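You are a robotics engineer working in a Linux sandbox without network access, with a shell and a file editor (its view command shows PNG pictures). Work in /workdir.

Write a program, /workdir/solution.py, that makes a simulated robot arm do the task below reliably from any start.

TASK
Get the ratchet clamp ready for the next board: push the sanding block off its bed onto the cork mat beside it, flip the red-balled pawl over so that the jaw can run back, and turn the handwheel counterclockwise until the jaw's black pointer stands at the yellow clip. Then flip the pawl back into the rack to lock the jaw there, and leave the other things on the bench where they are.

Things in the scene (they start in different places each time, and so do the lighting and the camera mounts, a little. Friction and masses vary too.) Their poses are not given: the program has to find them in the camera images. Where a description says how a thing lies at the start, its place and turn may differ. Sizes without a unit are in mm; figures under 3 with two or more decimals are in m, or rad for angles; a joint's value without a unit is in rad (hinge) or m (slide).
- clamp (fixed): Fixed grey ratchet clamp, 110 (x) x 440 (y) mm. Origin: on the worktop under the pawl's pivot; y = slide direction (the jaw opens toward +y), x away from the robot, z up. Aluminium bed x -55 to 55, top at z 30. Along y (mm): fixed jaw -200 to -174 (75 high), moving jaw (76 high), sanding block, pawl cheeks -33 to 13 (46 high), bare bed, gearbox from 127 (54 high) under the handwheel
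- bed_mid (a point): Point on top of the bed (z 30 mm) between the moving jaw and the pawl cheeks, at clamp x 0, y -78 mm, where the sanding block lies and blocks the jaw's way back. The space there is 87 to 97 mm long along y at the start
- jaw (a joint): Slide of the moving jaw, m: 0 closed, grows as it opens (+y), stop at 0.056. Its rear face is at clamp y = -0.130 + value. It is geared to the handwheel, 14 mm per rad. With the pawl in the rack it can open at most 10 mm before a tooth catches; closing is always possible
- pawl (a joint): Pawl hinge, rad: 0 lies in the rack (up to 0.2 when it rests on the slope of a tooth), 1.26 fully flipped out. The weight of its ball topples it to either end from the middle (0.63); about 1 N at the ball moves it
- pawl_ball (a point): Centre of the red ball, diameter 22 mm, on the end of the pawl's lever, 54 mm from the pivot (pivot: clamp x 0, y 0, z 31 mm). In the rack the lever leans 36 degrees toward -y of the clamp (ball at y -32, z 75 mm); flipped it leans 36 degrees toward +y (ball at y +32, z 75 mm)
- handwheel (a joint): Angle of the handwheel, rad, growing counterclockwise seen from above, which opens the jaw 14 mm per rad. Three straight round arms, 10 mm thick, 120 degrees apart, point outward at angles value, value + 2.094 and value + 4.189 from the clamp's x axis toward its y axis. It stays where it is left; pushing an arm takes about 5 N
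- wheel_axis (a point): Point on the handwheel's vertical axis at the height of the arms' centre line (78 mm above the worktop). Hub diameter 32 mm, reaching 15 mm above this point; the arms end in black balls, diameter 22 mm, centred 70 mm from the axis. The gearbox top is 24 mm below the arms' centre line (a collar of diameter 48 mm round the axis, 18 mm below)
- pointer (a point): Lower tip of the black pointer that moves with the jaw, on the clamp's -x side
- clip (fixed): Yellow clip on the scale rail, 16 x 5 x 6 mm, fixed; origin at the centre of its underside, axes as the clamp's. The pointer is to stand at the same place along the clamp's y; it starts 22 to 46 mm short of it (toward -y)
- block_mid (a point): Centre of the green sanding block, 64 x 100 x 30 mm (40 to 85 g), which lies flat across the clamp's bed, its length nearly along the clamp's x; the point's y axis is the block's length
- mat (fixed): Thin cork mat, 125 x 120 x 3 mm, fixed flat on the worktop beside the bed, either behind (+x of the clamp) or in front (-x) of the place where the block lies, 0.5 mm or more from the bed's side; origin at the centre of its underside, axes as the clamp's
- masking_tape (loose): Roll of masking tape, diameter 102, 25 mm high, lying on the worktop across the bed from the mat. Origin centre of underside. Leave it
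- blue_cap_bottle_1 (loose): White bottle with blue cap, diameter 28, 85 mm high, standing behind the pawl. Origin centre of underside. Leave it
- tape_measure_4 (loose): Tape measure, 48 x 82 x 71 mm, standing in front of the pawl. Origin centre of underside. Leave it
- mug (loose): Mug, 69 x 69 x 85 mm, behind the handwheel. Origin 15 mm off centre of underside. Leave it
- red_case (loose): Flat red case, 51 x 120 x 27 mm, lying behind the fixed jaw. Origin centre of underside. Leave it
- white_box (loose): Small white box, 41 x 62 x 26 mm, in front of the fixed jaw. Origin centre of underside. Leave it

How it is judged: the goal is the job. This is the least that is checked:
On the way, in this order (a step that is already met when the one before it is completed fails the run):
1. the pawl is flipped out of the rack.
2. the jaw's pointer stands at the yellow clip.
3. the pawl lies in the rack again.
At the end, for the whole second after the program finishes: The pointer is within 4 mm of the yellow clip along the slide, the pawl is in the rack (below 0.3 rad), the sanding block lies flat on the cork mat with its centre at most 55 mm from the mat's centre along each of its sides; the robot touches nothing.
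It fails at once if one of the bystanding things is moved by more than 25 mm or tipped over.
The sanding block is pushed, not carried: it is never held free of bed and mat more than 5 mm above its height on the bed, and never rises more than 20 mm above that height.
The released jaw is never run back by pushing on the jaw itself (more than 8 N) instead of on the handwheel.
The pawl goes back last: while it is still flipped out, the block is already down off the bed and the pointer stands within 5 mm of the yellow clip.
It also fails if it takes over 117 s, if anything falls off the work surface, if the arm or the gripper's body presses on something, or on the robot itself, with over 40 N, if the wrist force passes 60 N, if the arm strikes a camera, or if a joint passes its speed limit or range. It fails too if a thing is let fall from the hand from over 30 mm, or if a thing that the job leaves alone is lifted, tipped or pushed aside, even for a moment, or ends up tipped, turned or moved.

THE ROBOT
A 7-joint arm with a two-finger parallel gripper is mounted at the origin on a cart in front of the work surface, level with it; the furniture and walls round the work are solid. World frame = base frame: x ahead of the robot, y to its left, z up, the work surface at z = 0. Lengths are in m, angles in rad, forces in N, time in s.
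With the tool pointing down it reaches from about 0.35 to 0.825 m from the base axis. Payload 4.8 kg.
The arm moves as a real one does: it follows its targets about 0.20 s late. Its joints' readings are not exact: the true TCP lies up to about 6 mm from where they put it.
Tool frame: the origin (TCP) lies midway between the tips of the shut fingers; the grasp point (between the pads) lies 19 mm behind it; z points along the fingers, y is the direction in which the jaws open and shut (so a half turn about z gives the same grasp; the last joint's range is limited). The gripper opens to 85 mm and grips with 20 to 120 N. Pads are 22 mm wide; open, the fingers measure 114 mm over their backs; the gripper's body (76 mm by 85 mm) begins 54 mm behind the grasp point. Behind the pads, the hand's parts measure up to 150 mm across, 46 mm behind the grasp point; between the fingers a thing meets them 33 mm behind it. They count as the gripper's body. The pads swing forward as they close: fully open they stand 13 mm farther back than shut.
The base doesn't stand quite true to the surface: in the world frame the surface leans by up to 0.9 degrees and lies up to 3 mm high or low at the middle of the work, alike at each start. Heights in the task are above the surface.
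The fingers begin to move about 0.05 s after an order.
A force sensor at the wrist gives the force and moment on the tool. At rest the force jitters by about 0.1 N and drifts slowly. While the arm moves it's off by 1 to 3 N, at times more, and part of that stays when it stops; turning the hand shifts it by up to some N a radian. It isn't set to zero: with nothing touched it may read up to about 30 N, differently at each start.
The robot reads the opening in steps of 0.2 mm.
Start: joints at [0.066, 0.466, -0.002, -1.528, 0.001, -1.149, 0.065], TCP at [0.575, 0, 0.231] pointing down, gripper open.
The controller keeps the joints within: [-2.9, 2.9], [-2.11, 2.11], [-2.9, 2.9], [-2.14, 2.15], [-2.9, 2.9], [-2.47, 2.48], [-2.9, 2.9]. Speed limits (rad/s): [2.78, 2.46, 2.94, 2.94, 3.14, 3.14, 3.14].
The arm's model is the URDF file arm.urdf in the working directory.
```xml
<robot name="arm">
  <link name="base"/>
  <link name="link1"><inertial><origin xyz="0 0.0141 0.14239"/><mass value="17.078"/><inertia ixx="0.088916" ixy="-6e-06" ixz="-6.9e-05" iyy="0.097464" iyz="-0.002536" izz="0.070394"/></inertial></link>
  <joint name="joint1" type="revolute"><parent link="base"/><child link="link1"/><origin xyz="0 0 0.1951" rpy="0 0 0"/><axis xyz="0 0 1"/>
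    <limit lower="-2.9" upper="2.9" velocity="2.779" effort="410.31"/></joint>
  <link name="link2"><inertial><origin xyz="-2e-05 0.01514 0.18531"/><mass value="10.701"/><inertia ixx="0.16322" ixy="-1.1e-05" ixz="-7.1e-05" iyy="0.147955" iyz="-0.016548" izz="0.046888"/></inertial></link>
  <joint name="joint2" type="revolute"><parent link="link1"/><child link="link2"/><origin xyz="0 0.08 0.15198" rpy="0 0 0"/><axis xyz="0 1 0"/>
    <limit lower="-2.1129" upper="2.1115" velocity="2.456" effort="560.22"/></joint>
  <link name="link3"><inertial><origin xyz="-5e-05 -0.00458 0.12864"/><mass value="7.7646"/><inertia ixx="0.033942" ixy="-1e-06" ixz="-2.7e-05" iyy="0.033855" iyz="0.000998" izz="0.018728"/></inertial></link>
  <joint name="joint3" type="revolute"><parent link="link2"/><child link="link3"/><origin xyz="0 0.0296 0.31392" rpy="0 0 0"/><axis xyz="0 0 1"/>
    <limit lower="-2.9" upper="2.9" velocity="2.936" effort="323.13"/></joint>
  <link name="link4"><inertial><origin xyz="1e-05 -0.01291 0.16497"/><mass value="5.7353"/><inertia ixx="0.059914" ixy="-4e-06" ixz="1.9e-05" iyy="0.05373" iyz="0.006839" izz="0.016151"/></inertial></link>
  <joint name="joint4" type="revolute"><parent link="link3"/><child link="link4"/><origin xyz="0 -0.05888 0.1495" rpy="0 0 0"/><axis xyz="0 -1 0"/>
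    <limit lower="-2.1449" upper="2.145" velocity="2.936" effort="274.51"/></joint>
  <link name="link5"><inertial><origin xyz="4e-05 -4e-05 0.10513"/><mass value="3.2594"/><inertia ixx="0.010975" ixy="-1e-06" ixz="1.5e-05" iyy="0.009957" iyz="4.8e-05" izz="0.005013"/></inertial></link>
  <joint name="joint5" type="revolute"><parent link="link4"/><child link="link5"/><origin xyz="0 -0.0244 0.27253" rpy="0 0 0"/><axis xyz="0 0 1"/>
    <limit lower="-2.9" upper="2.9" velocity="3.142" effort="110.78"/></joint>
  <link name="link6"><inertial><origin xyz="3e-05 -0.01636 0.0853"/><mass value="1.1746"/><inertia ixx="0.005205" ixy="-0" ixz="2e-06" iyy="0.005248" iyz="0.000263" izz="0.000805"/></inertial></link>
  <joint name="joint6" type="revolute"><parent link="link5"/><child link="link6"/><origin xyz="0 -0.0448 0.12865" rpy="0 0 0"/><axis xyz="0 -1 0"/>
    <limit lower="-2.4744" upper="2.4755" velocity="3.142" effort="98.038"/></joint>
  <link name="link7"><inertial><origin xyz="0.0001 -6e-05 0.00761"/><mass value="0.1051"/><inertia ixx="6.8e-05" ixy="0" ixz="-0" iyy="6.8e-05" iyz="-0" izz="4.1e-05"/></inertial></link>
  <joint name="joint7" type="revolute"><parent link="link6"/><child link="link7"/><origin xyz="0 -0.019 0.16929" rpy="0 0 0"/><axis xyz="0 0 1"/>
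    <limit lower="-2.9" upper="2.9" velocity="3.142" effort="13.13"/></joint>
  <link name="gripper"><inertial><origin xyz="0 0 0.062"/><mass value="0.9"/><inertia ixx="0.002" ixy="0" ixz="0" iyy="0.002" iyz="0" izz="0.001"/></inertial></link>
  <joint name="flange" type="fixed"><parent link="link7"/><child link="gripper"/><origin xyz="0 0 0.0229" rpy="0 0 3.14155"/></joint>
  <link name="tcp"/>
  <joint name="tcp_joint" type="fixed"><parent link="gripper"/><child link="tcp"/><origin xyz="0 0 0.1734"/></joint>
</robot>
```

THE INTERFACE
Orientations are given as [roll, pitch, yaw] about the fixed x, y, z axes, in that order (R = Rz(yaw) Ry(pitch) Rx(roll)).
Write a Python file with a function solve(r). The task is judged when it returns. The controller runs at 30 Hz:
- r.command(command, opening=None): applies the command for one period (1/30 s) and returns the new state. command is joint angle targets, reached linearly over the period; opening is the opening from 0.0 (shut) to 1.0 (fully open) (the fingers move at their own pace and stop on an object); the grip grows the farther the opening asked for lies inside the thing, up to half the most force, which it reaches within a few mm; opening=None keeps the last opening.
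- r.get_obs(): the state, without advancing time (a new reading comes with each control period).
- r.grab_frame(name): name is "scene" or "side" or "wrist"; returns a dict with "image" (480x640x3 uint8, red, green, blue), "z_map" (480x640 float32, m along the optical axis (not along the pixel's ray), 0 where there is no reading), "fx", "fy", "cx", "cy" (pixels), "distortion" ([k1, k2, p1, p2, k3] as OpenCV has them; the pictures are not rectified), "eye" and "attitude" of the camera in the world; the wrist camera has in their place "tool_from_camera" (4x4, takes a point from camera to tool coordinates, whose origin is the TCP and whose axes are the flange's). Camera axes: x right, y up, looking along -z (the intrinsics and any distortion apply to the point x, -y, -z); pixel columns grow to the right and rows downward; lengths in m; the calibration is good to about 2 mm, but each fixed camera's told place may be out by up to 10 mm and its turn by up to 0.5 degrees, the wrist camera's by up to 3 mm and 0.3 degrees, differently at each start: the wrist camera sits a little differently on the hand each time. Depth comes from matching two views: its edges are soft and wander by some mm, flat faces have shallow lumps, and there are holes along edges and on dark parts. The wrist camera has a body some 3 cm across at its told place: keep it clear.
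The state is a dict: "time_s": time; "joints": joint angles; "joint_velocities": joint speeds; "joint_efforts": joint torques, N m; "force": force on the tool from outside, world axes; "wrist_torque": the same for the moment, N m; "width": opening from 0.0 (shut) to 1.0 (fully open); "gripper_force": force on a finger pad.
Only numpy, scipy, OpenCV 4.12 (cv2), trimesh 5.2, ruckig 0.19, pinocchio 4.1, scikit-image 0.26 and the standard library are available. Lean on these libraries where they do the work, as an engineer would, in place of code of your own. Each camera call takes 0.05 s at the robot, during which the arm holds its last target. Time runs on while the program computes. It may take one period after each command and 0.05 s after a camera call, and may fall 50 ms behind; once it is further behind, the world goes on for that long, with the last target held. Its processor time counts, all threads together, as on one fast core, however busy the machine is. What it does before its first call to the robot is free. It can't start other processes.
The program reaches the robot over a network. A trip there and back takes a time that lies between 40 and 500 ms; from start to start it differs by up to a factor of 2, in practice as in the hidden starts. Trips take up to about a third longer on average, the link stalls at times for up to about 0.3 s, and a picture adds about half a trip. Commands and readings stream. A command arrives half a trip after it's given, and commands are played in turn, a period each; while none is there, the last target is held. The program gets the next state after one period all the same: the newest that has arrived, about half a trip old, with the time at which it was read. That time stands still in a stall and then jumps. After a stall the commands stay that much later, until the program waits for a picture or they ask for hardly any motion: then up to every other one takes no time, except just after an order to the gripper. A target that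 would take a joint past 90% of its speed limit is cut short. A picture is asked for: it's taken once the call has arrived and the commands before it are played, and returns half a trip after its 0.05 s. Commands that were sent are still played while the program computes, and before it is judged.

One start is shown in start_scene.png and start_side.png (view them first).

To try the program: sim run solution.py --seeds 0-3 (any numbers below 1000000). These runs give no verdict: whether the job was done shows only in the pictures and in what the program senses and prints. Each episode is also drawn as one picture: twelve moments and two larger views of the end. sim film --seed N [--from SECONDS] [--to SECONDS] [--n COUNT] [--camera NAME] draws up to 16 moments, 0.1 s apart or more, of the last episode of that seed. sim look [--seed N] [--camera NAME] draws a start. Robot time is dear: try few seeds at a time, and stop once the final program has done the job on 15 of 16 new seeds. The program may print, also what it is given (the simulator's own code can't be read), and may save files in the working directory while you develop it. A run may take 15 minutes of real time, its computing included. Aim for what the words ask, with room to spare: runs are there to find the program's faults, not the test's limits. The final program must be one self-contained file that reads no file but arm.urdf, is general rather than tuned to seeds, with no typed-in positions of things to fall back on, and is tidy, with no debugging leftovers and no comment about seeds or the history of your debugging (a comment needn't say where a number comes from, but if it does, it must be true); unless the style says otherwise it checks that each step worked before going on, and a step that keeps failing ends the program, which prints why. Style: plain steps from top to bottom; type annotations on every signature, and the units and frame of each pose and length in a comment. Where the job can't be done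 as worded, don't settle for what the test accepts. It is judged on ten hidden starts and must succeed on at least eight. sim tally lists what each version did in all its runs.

View /workdir/start_scene.png

View /workdir/start_side.png

```bash
cd /workdir; ls -la; sim --help; sim run --help; sim film --help; sim look --help; nproc; python -V; python -c "import matplotlib"
```

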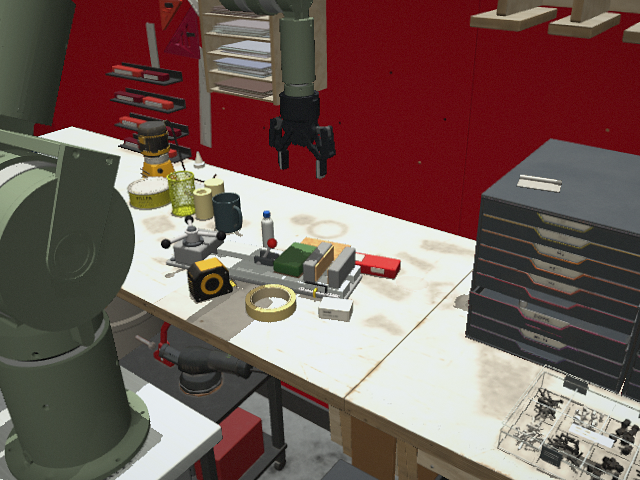

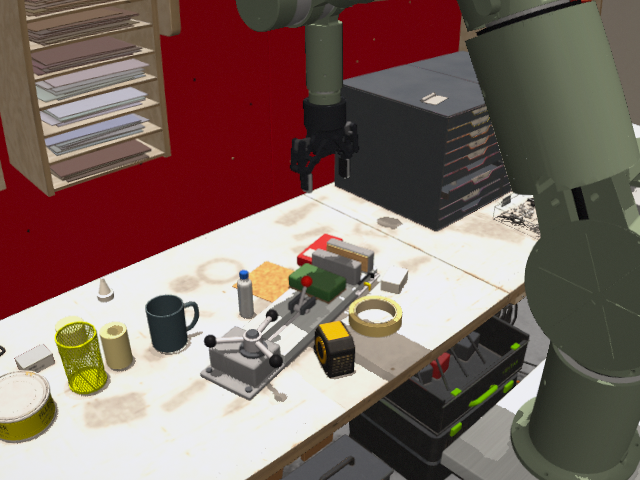

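```text
total 952
drwxr-xr-x  3 agent agent   4096 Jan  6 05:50 .
drwxr-xr-x 23 root  root    4096 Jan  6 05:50 ..
-rw-r--r--  1 agent agent   3493 Jan  1  1970 arm.urdf
drwxr-xr-x  2 agent agent   4096 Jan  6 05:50 pics
-rw-r--r--  1 agent agent 513013 Jan  1  1970 start_scene.png
-rw-r--r--  1 agent agent 442344 Jan  1  1970 start_side.png
usage: sim [-h] {run,look,film,tally} ...

positional arguments:
  {run,look,film,tally}

options:
  -h, --help            show this help message and exit
usage: sim run [-h] [--seeds SEEDS] [--film] program

positional arguments:
  program

options:
  -h, --help     show this help message and exit
  --seeds SEEDS
  --film
usage: sim film [-h] [--seed SEED] [--from START] [--to STOP] [--n N]
                [--camera CAMERA]

options:
  -h, --help       show this help message and exit
  --seed SEED
  --from START
  --to STOP
  --n N
  --camera CAMERA
usage: sim look [-h] [--seed SEED] [--camera CAMERA]

options:
  -h, --help       show this help message and exit
  --seed SEED
  --camera CAMERA
4
Python 3.13.15
Traceback (most recent call last):
  File "<string>", line 1, in <module>
    import matplotlib
ModuleNotFoundError: No module named 'matplotlib'
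```

```bash
cd /workdir; sim look --seed 1 --camera wrist; sim look --seed 1; sim look --seed 2 --camera side; ls pics; sim tally; cat arm.urdf | head -5
```

```text
picture: /workdir/pics/look_1.png
picture: /workdir/pics/look_2.png
picture: /workdir/pics/look_3.png
look_1.png
look_2.png
look_3.png
no runs yet
<robot name="arm">
  <link name="base"/>
  <link name="link1"><inertial><origin xyz="0 0.0141 0.14239"/><mass value="17.078"/><inertia ixx="0.088916" ixy="-6e-06" ixz="-6.9e-05" iyy="0.097464" iyz="-0.002536" izz="0.070394"/></inertial></link>
  <joint name="joint1" type="revolute"><parent link="base"/><child link="link1"/><origin xyz="0 0 0.1951" rpy="0 0 0"/><axis xyz="0 0 1"/>
    <limit lower="-2.9" upper="2.9" velocity="2.779" effort="410.31"/></joint>
```

View /workdir/pics/look_1.png

View /workdir/pics/look_2.png

View /workdir/pics/look_3.png

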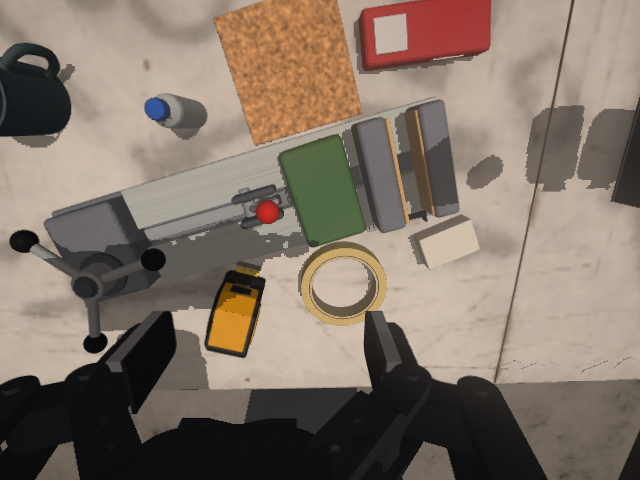

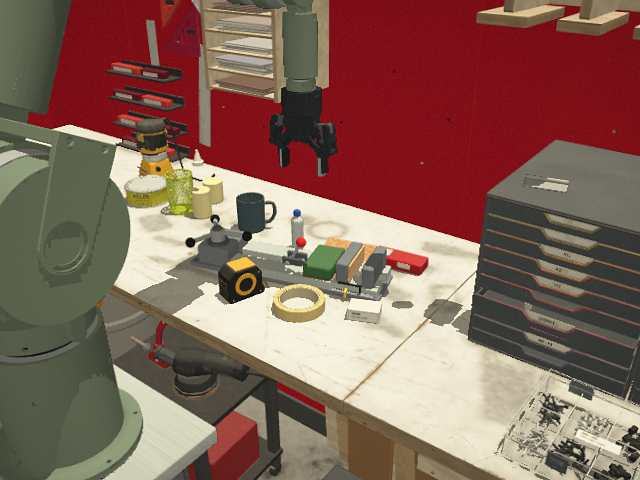

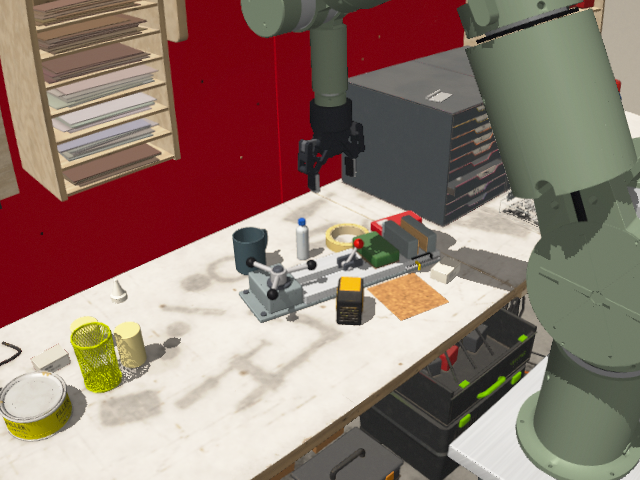

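```bash
cd /workdir; for s in 0 2 3 4 5 6 7 8 9 10 11 12; do sim look --seed $s --camera wrist; done; python -c "
import cv2,numpy as np
im=[cv2.imread(f'pics/look_{i}.png') for i in range(4,16)]
cv2.imwrite('m.png',np.vstack([np.hstack(im[i*3:i*3+3]) for i in range(4)]))"
```

View /workdir/m.png

```text
picture: /workdir/pics/look_4.png
picture: /workdir/pics/look_5.png
picture: /workdir/pics/look_6.png
picture: /workdir/pics/look_7.png
picture: /workdir/pics/look_8.png
picture: /workdir/pics/look_9.png
picture: /workdir/pics/look_10.png
picture: /workdir/pics/look_11.png
picture: /workdir/pics/look_12.png
picture: /workdir/pics/look_13.png
picture: /workdir/pics/look_14.png
picture: /workdir/pics/look_15.png
```

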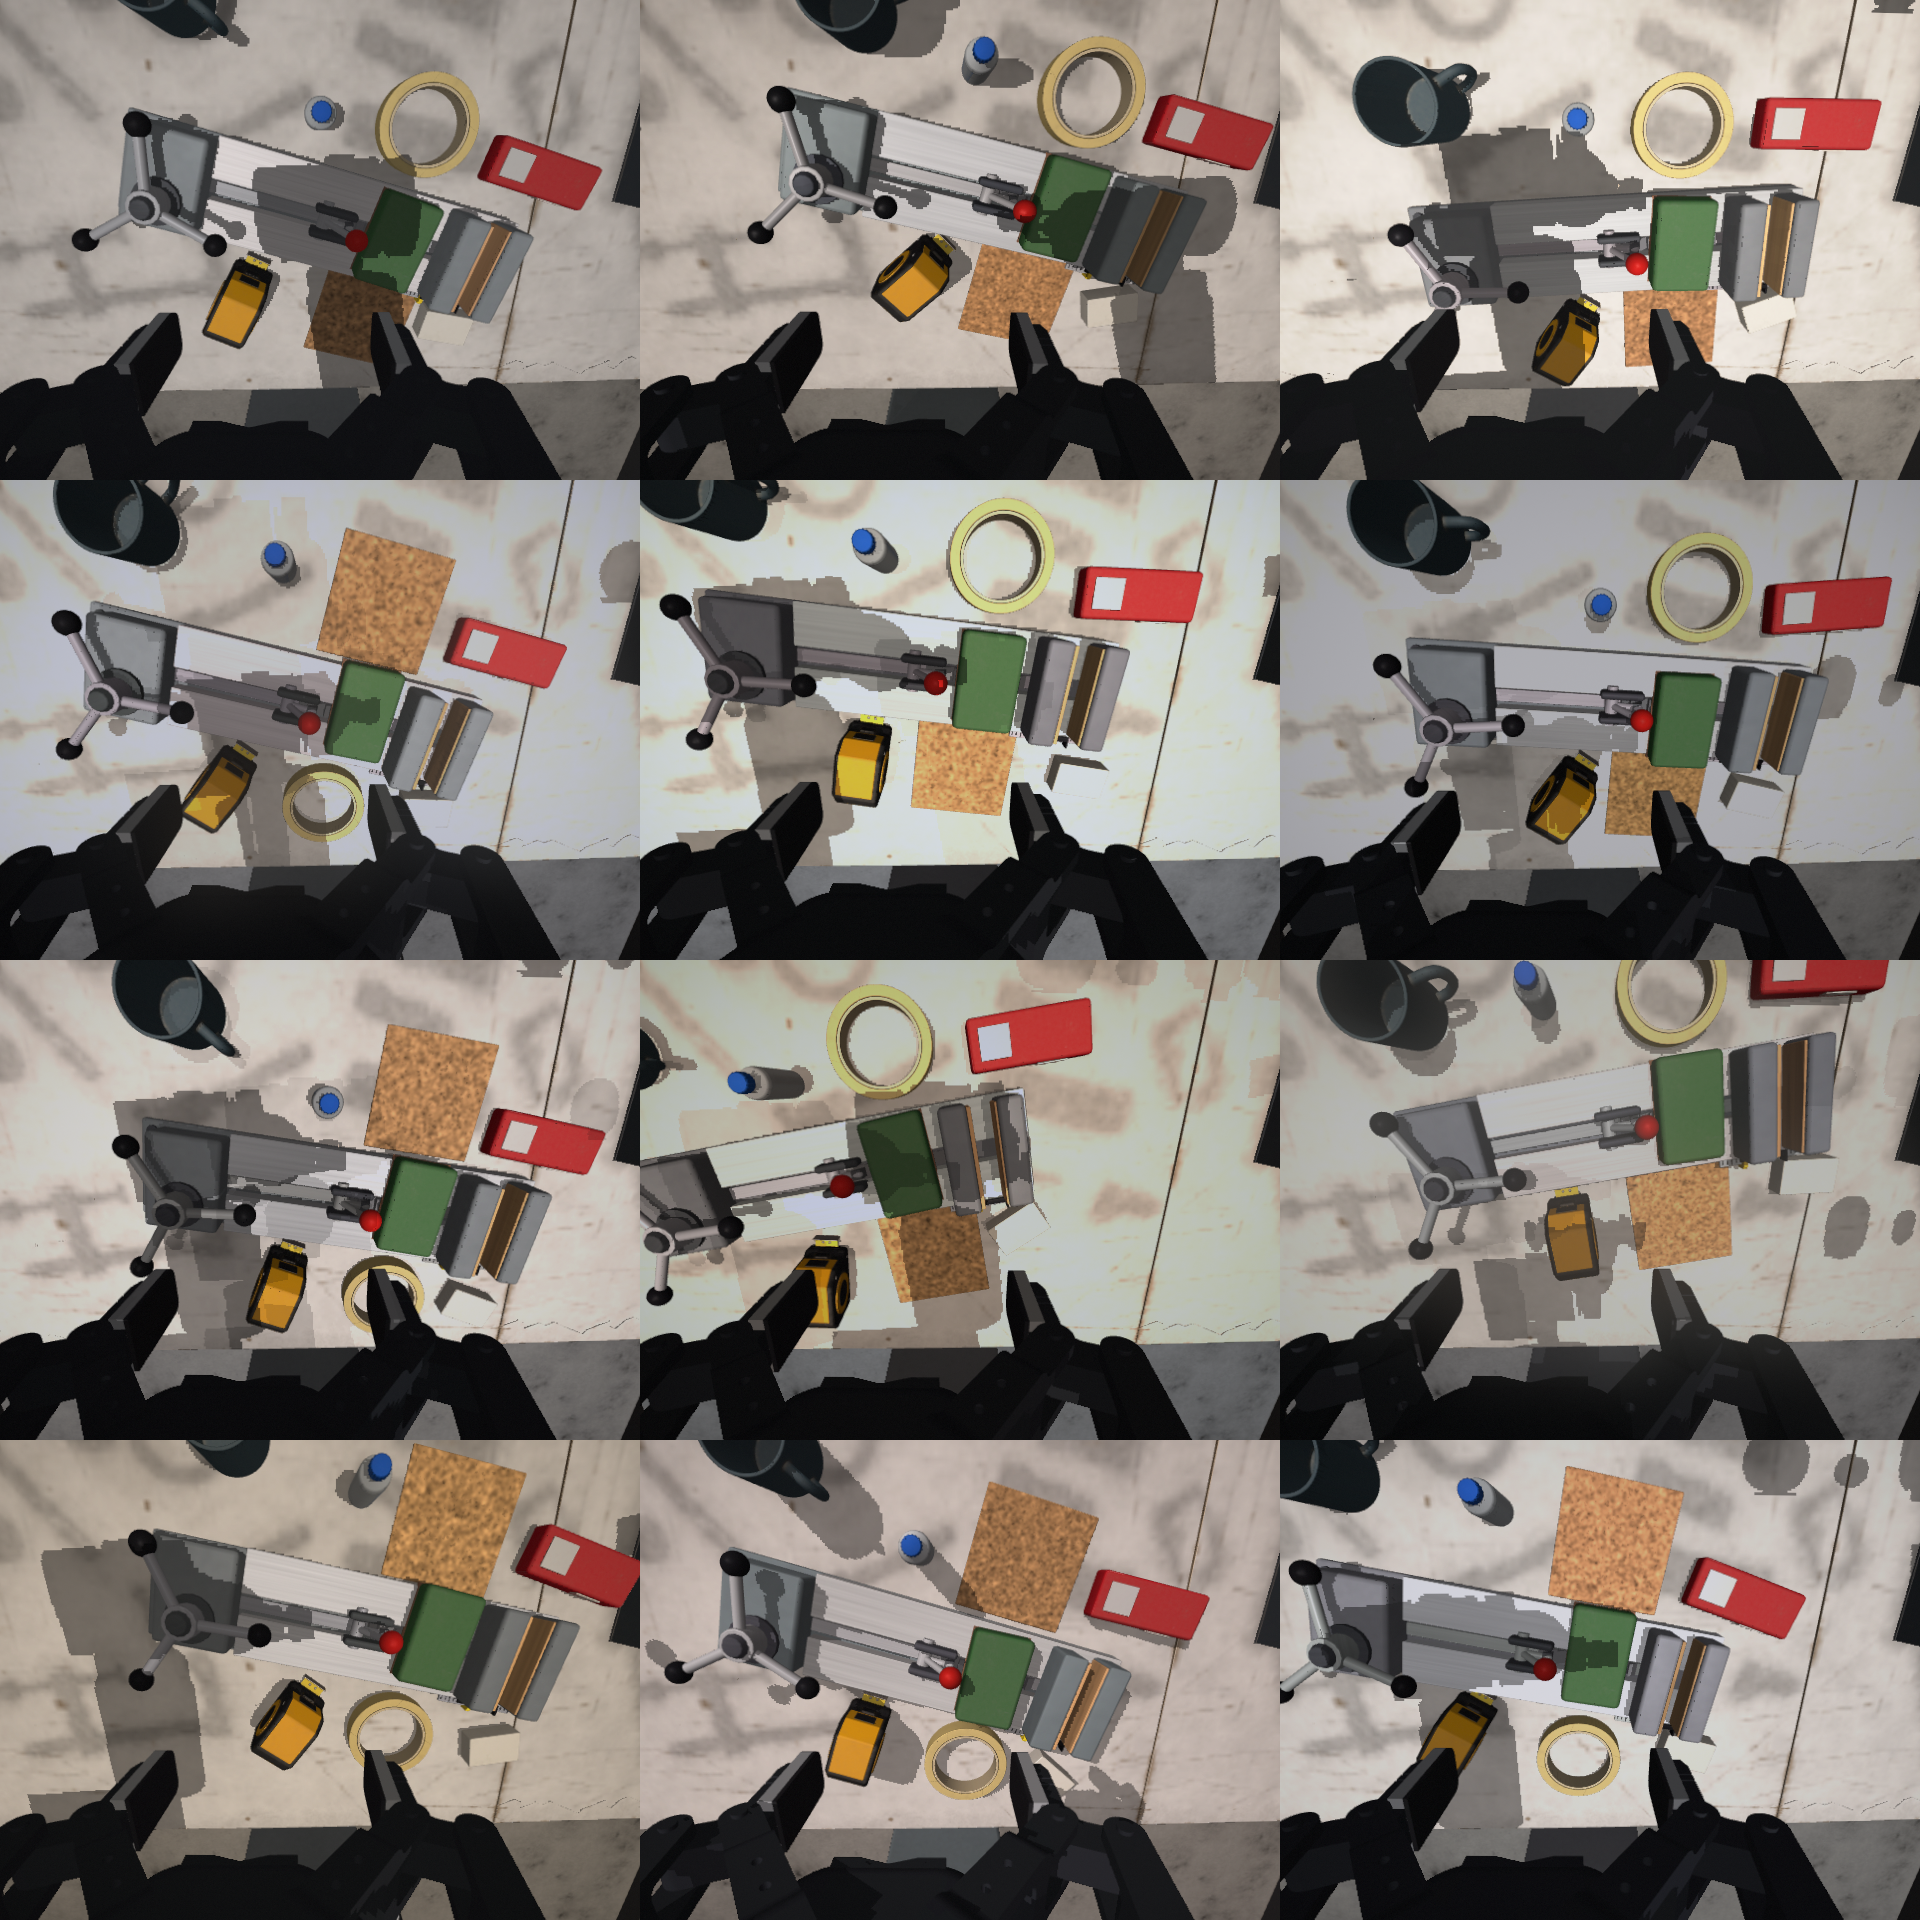

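```bash
cd /workdir; mkdir -p data; cat > probe0.py <<'E'
import numpy as np, pickle, time
def solve(r):
    o=r.get_obs(); print(o)
    d={n:r.grab_frame(n) for n in ("wrist","scene","side")}
    for n,f in d.items(): print(n,{k:v for k,v in f.items() if k not in("image","z_map")})
    d['obs']=r.get_obs()
    ts=[]
    for i in range(20): ts.append(round(r.command(o['joints'],0.0)['time_s'],3))
    print(ts)
    pickle.dump(d,open('data/p0.pkl','wb'))
E
sim run probe0.py --seeds 0
```

```text
seed 0: ran (3.53 s)
  peaks (forces smoothed over 0.04 s; joint_speed as a share of its limit): {'wrist_N': 0.1, 'joint_speed': 0.0}
  printed:
    {'time_s': 0.0, 'joints': array([ 6.64092406e-02,  4.66219778e-01, -1.51301808e-03, -1.52818566e+00,
            8.63733843e-04, -1.14870780e+00,  6.46077147e-02]), 'joint_velocities': array([-0.00245821, -0.00105032, -0.00202994, -0.00015206,  0.00111742,
            0.00383311,  0.00034311]), 'joint_efforts': array([-9.20493150e-01, -9.68877741e+01, -5.00300282e+00,  3.79137935e+01,
           -1.26349709e+00, -4.95464081e-02,  4.52238895e-03]), 'force': array([  3.47803977,   6.4147801 , -10.72753201]), 'wrist_torque': array([ 0.11833862, -0.09485596, -0.02035353]), 'gripper_force': 0.0, 'width': 0.9993442622950818}
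    wrist {'fx': 330.8774943680565, 'fy': 330.8774943680565, 'cx': 314.55222970546686, 'cy': 244.60897570345674, 'distortion': array([-0.01862677,  0.        ,  0.        ,  0.        ,  0.        ]), 'tool_from_camera': array([[-1.24729033e-03,  9.49114262e-01,  3.14929456e-01,
             7.99350201e-02],
           [ 9.99999218e-01,  1.21268435e-03,  3.05825138e-04,
             2.08800537e-02],
           [-9.16470220e-05,  3.14929591e-01, -9.49115032e-01,
            -1.42196121e-01],
           [ 0.00000000e+00,  0.00000000e+00,  0.00000000e+00,
             1.00000000e+00]])}
    scene {'fx': 608.5477489308565, 'fy': 608.5477489308565, 'cx': 323.36659414307695, 'cy': 238.79767965296176, 'distortion': array([-0.07177808,  0.        ,  0.        ,  0.        ,  0.        ]), 'eye': array([-0.319219  , -0.73083245,  0.65186464]), 'attitude': array([ 1.1076039 ,  0.04152024, -0.94270747])}
    side {'fx': 644.0611667664774, 'fy': 644.0611667664774, 'cx': 317.1113835337989, 'cy': 243.01765490198832, 'distortion': array([-0.23590541,  0.        ,  0.        ,  0.        ,  0.        ]), 'eye': array([-0.23265909,  0.74507632,  0.75454226]), 'attitude': array([ 1.02747755,  0.0271411 , -2.33075445])}
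    [1.275, 1.308, 1.4, 1.425, 1.458, 1.492, 1.533, 1.567, 1.6, 1.617, 1.642, 1.675, 1.708, 1.725, 1.758, 1.792, 1.85, 1.883, 1.917, 1.917]
seed 0 drawn, picture: /workdir/pics/film_1_0.png
1 run
```

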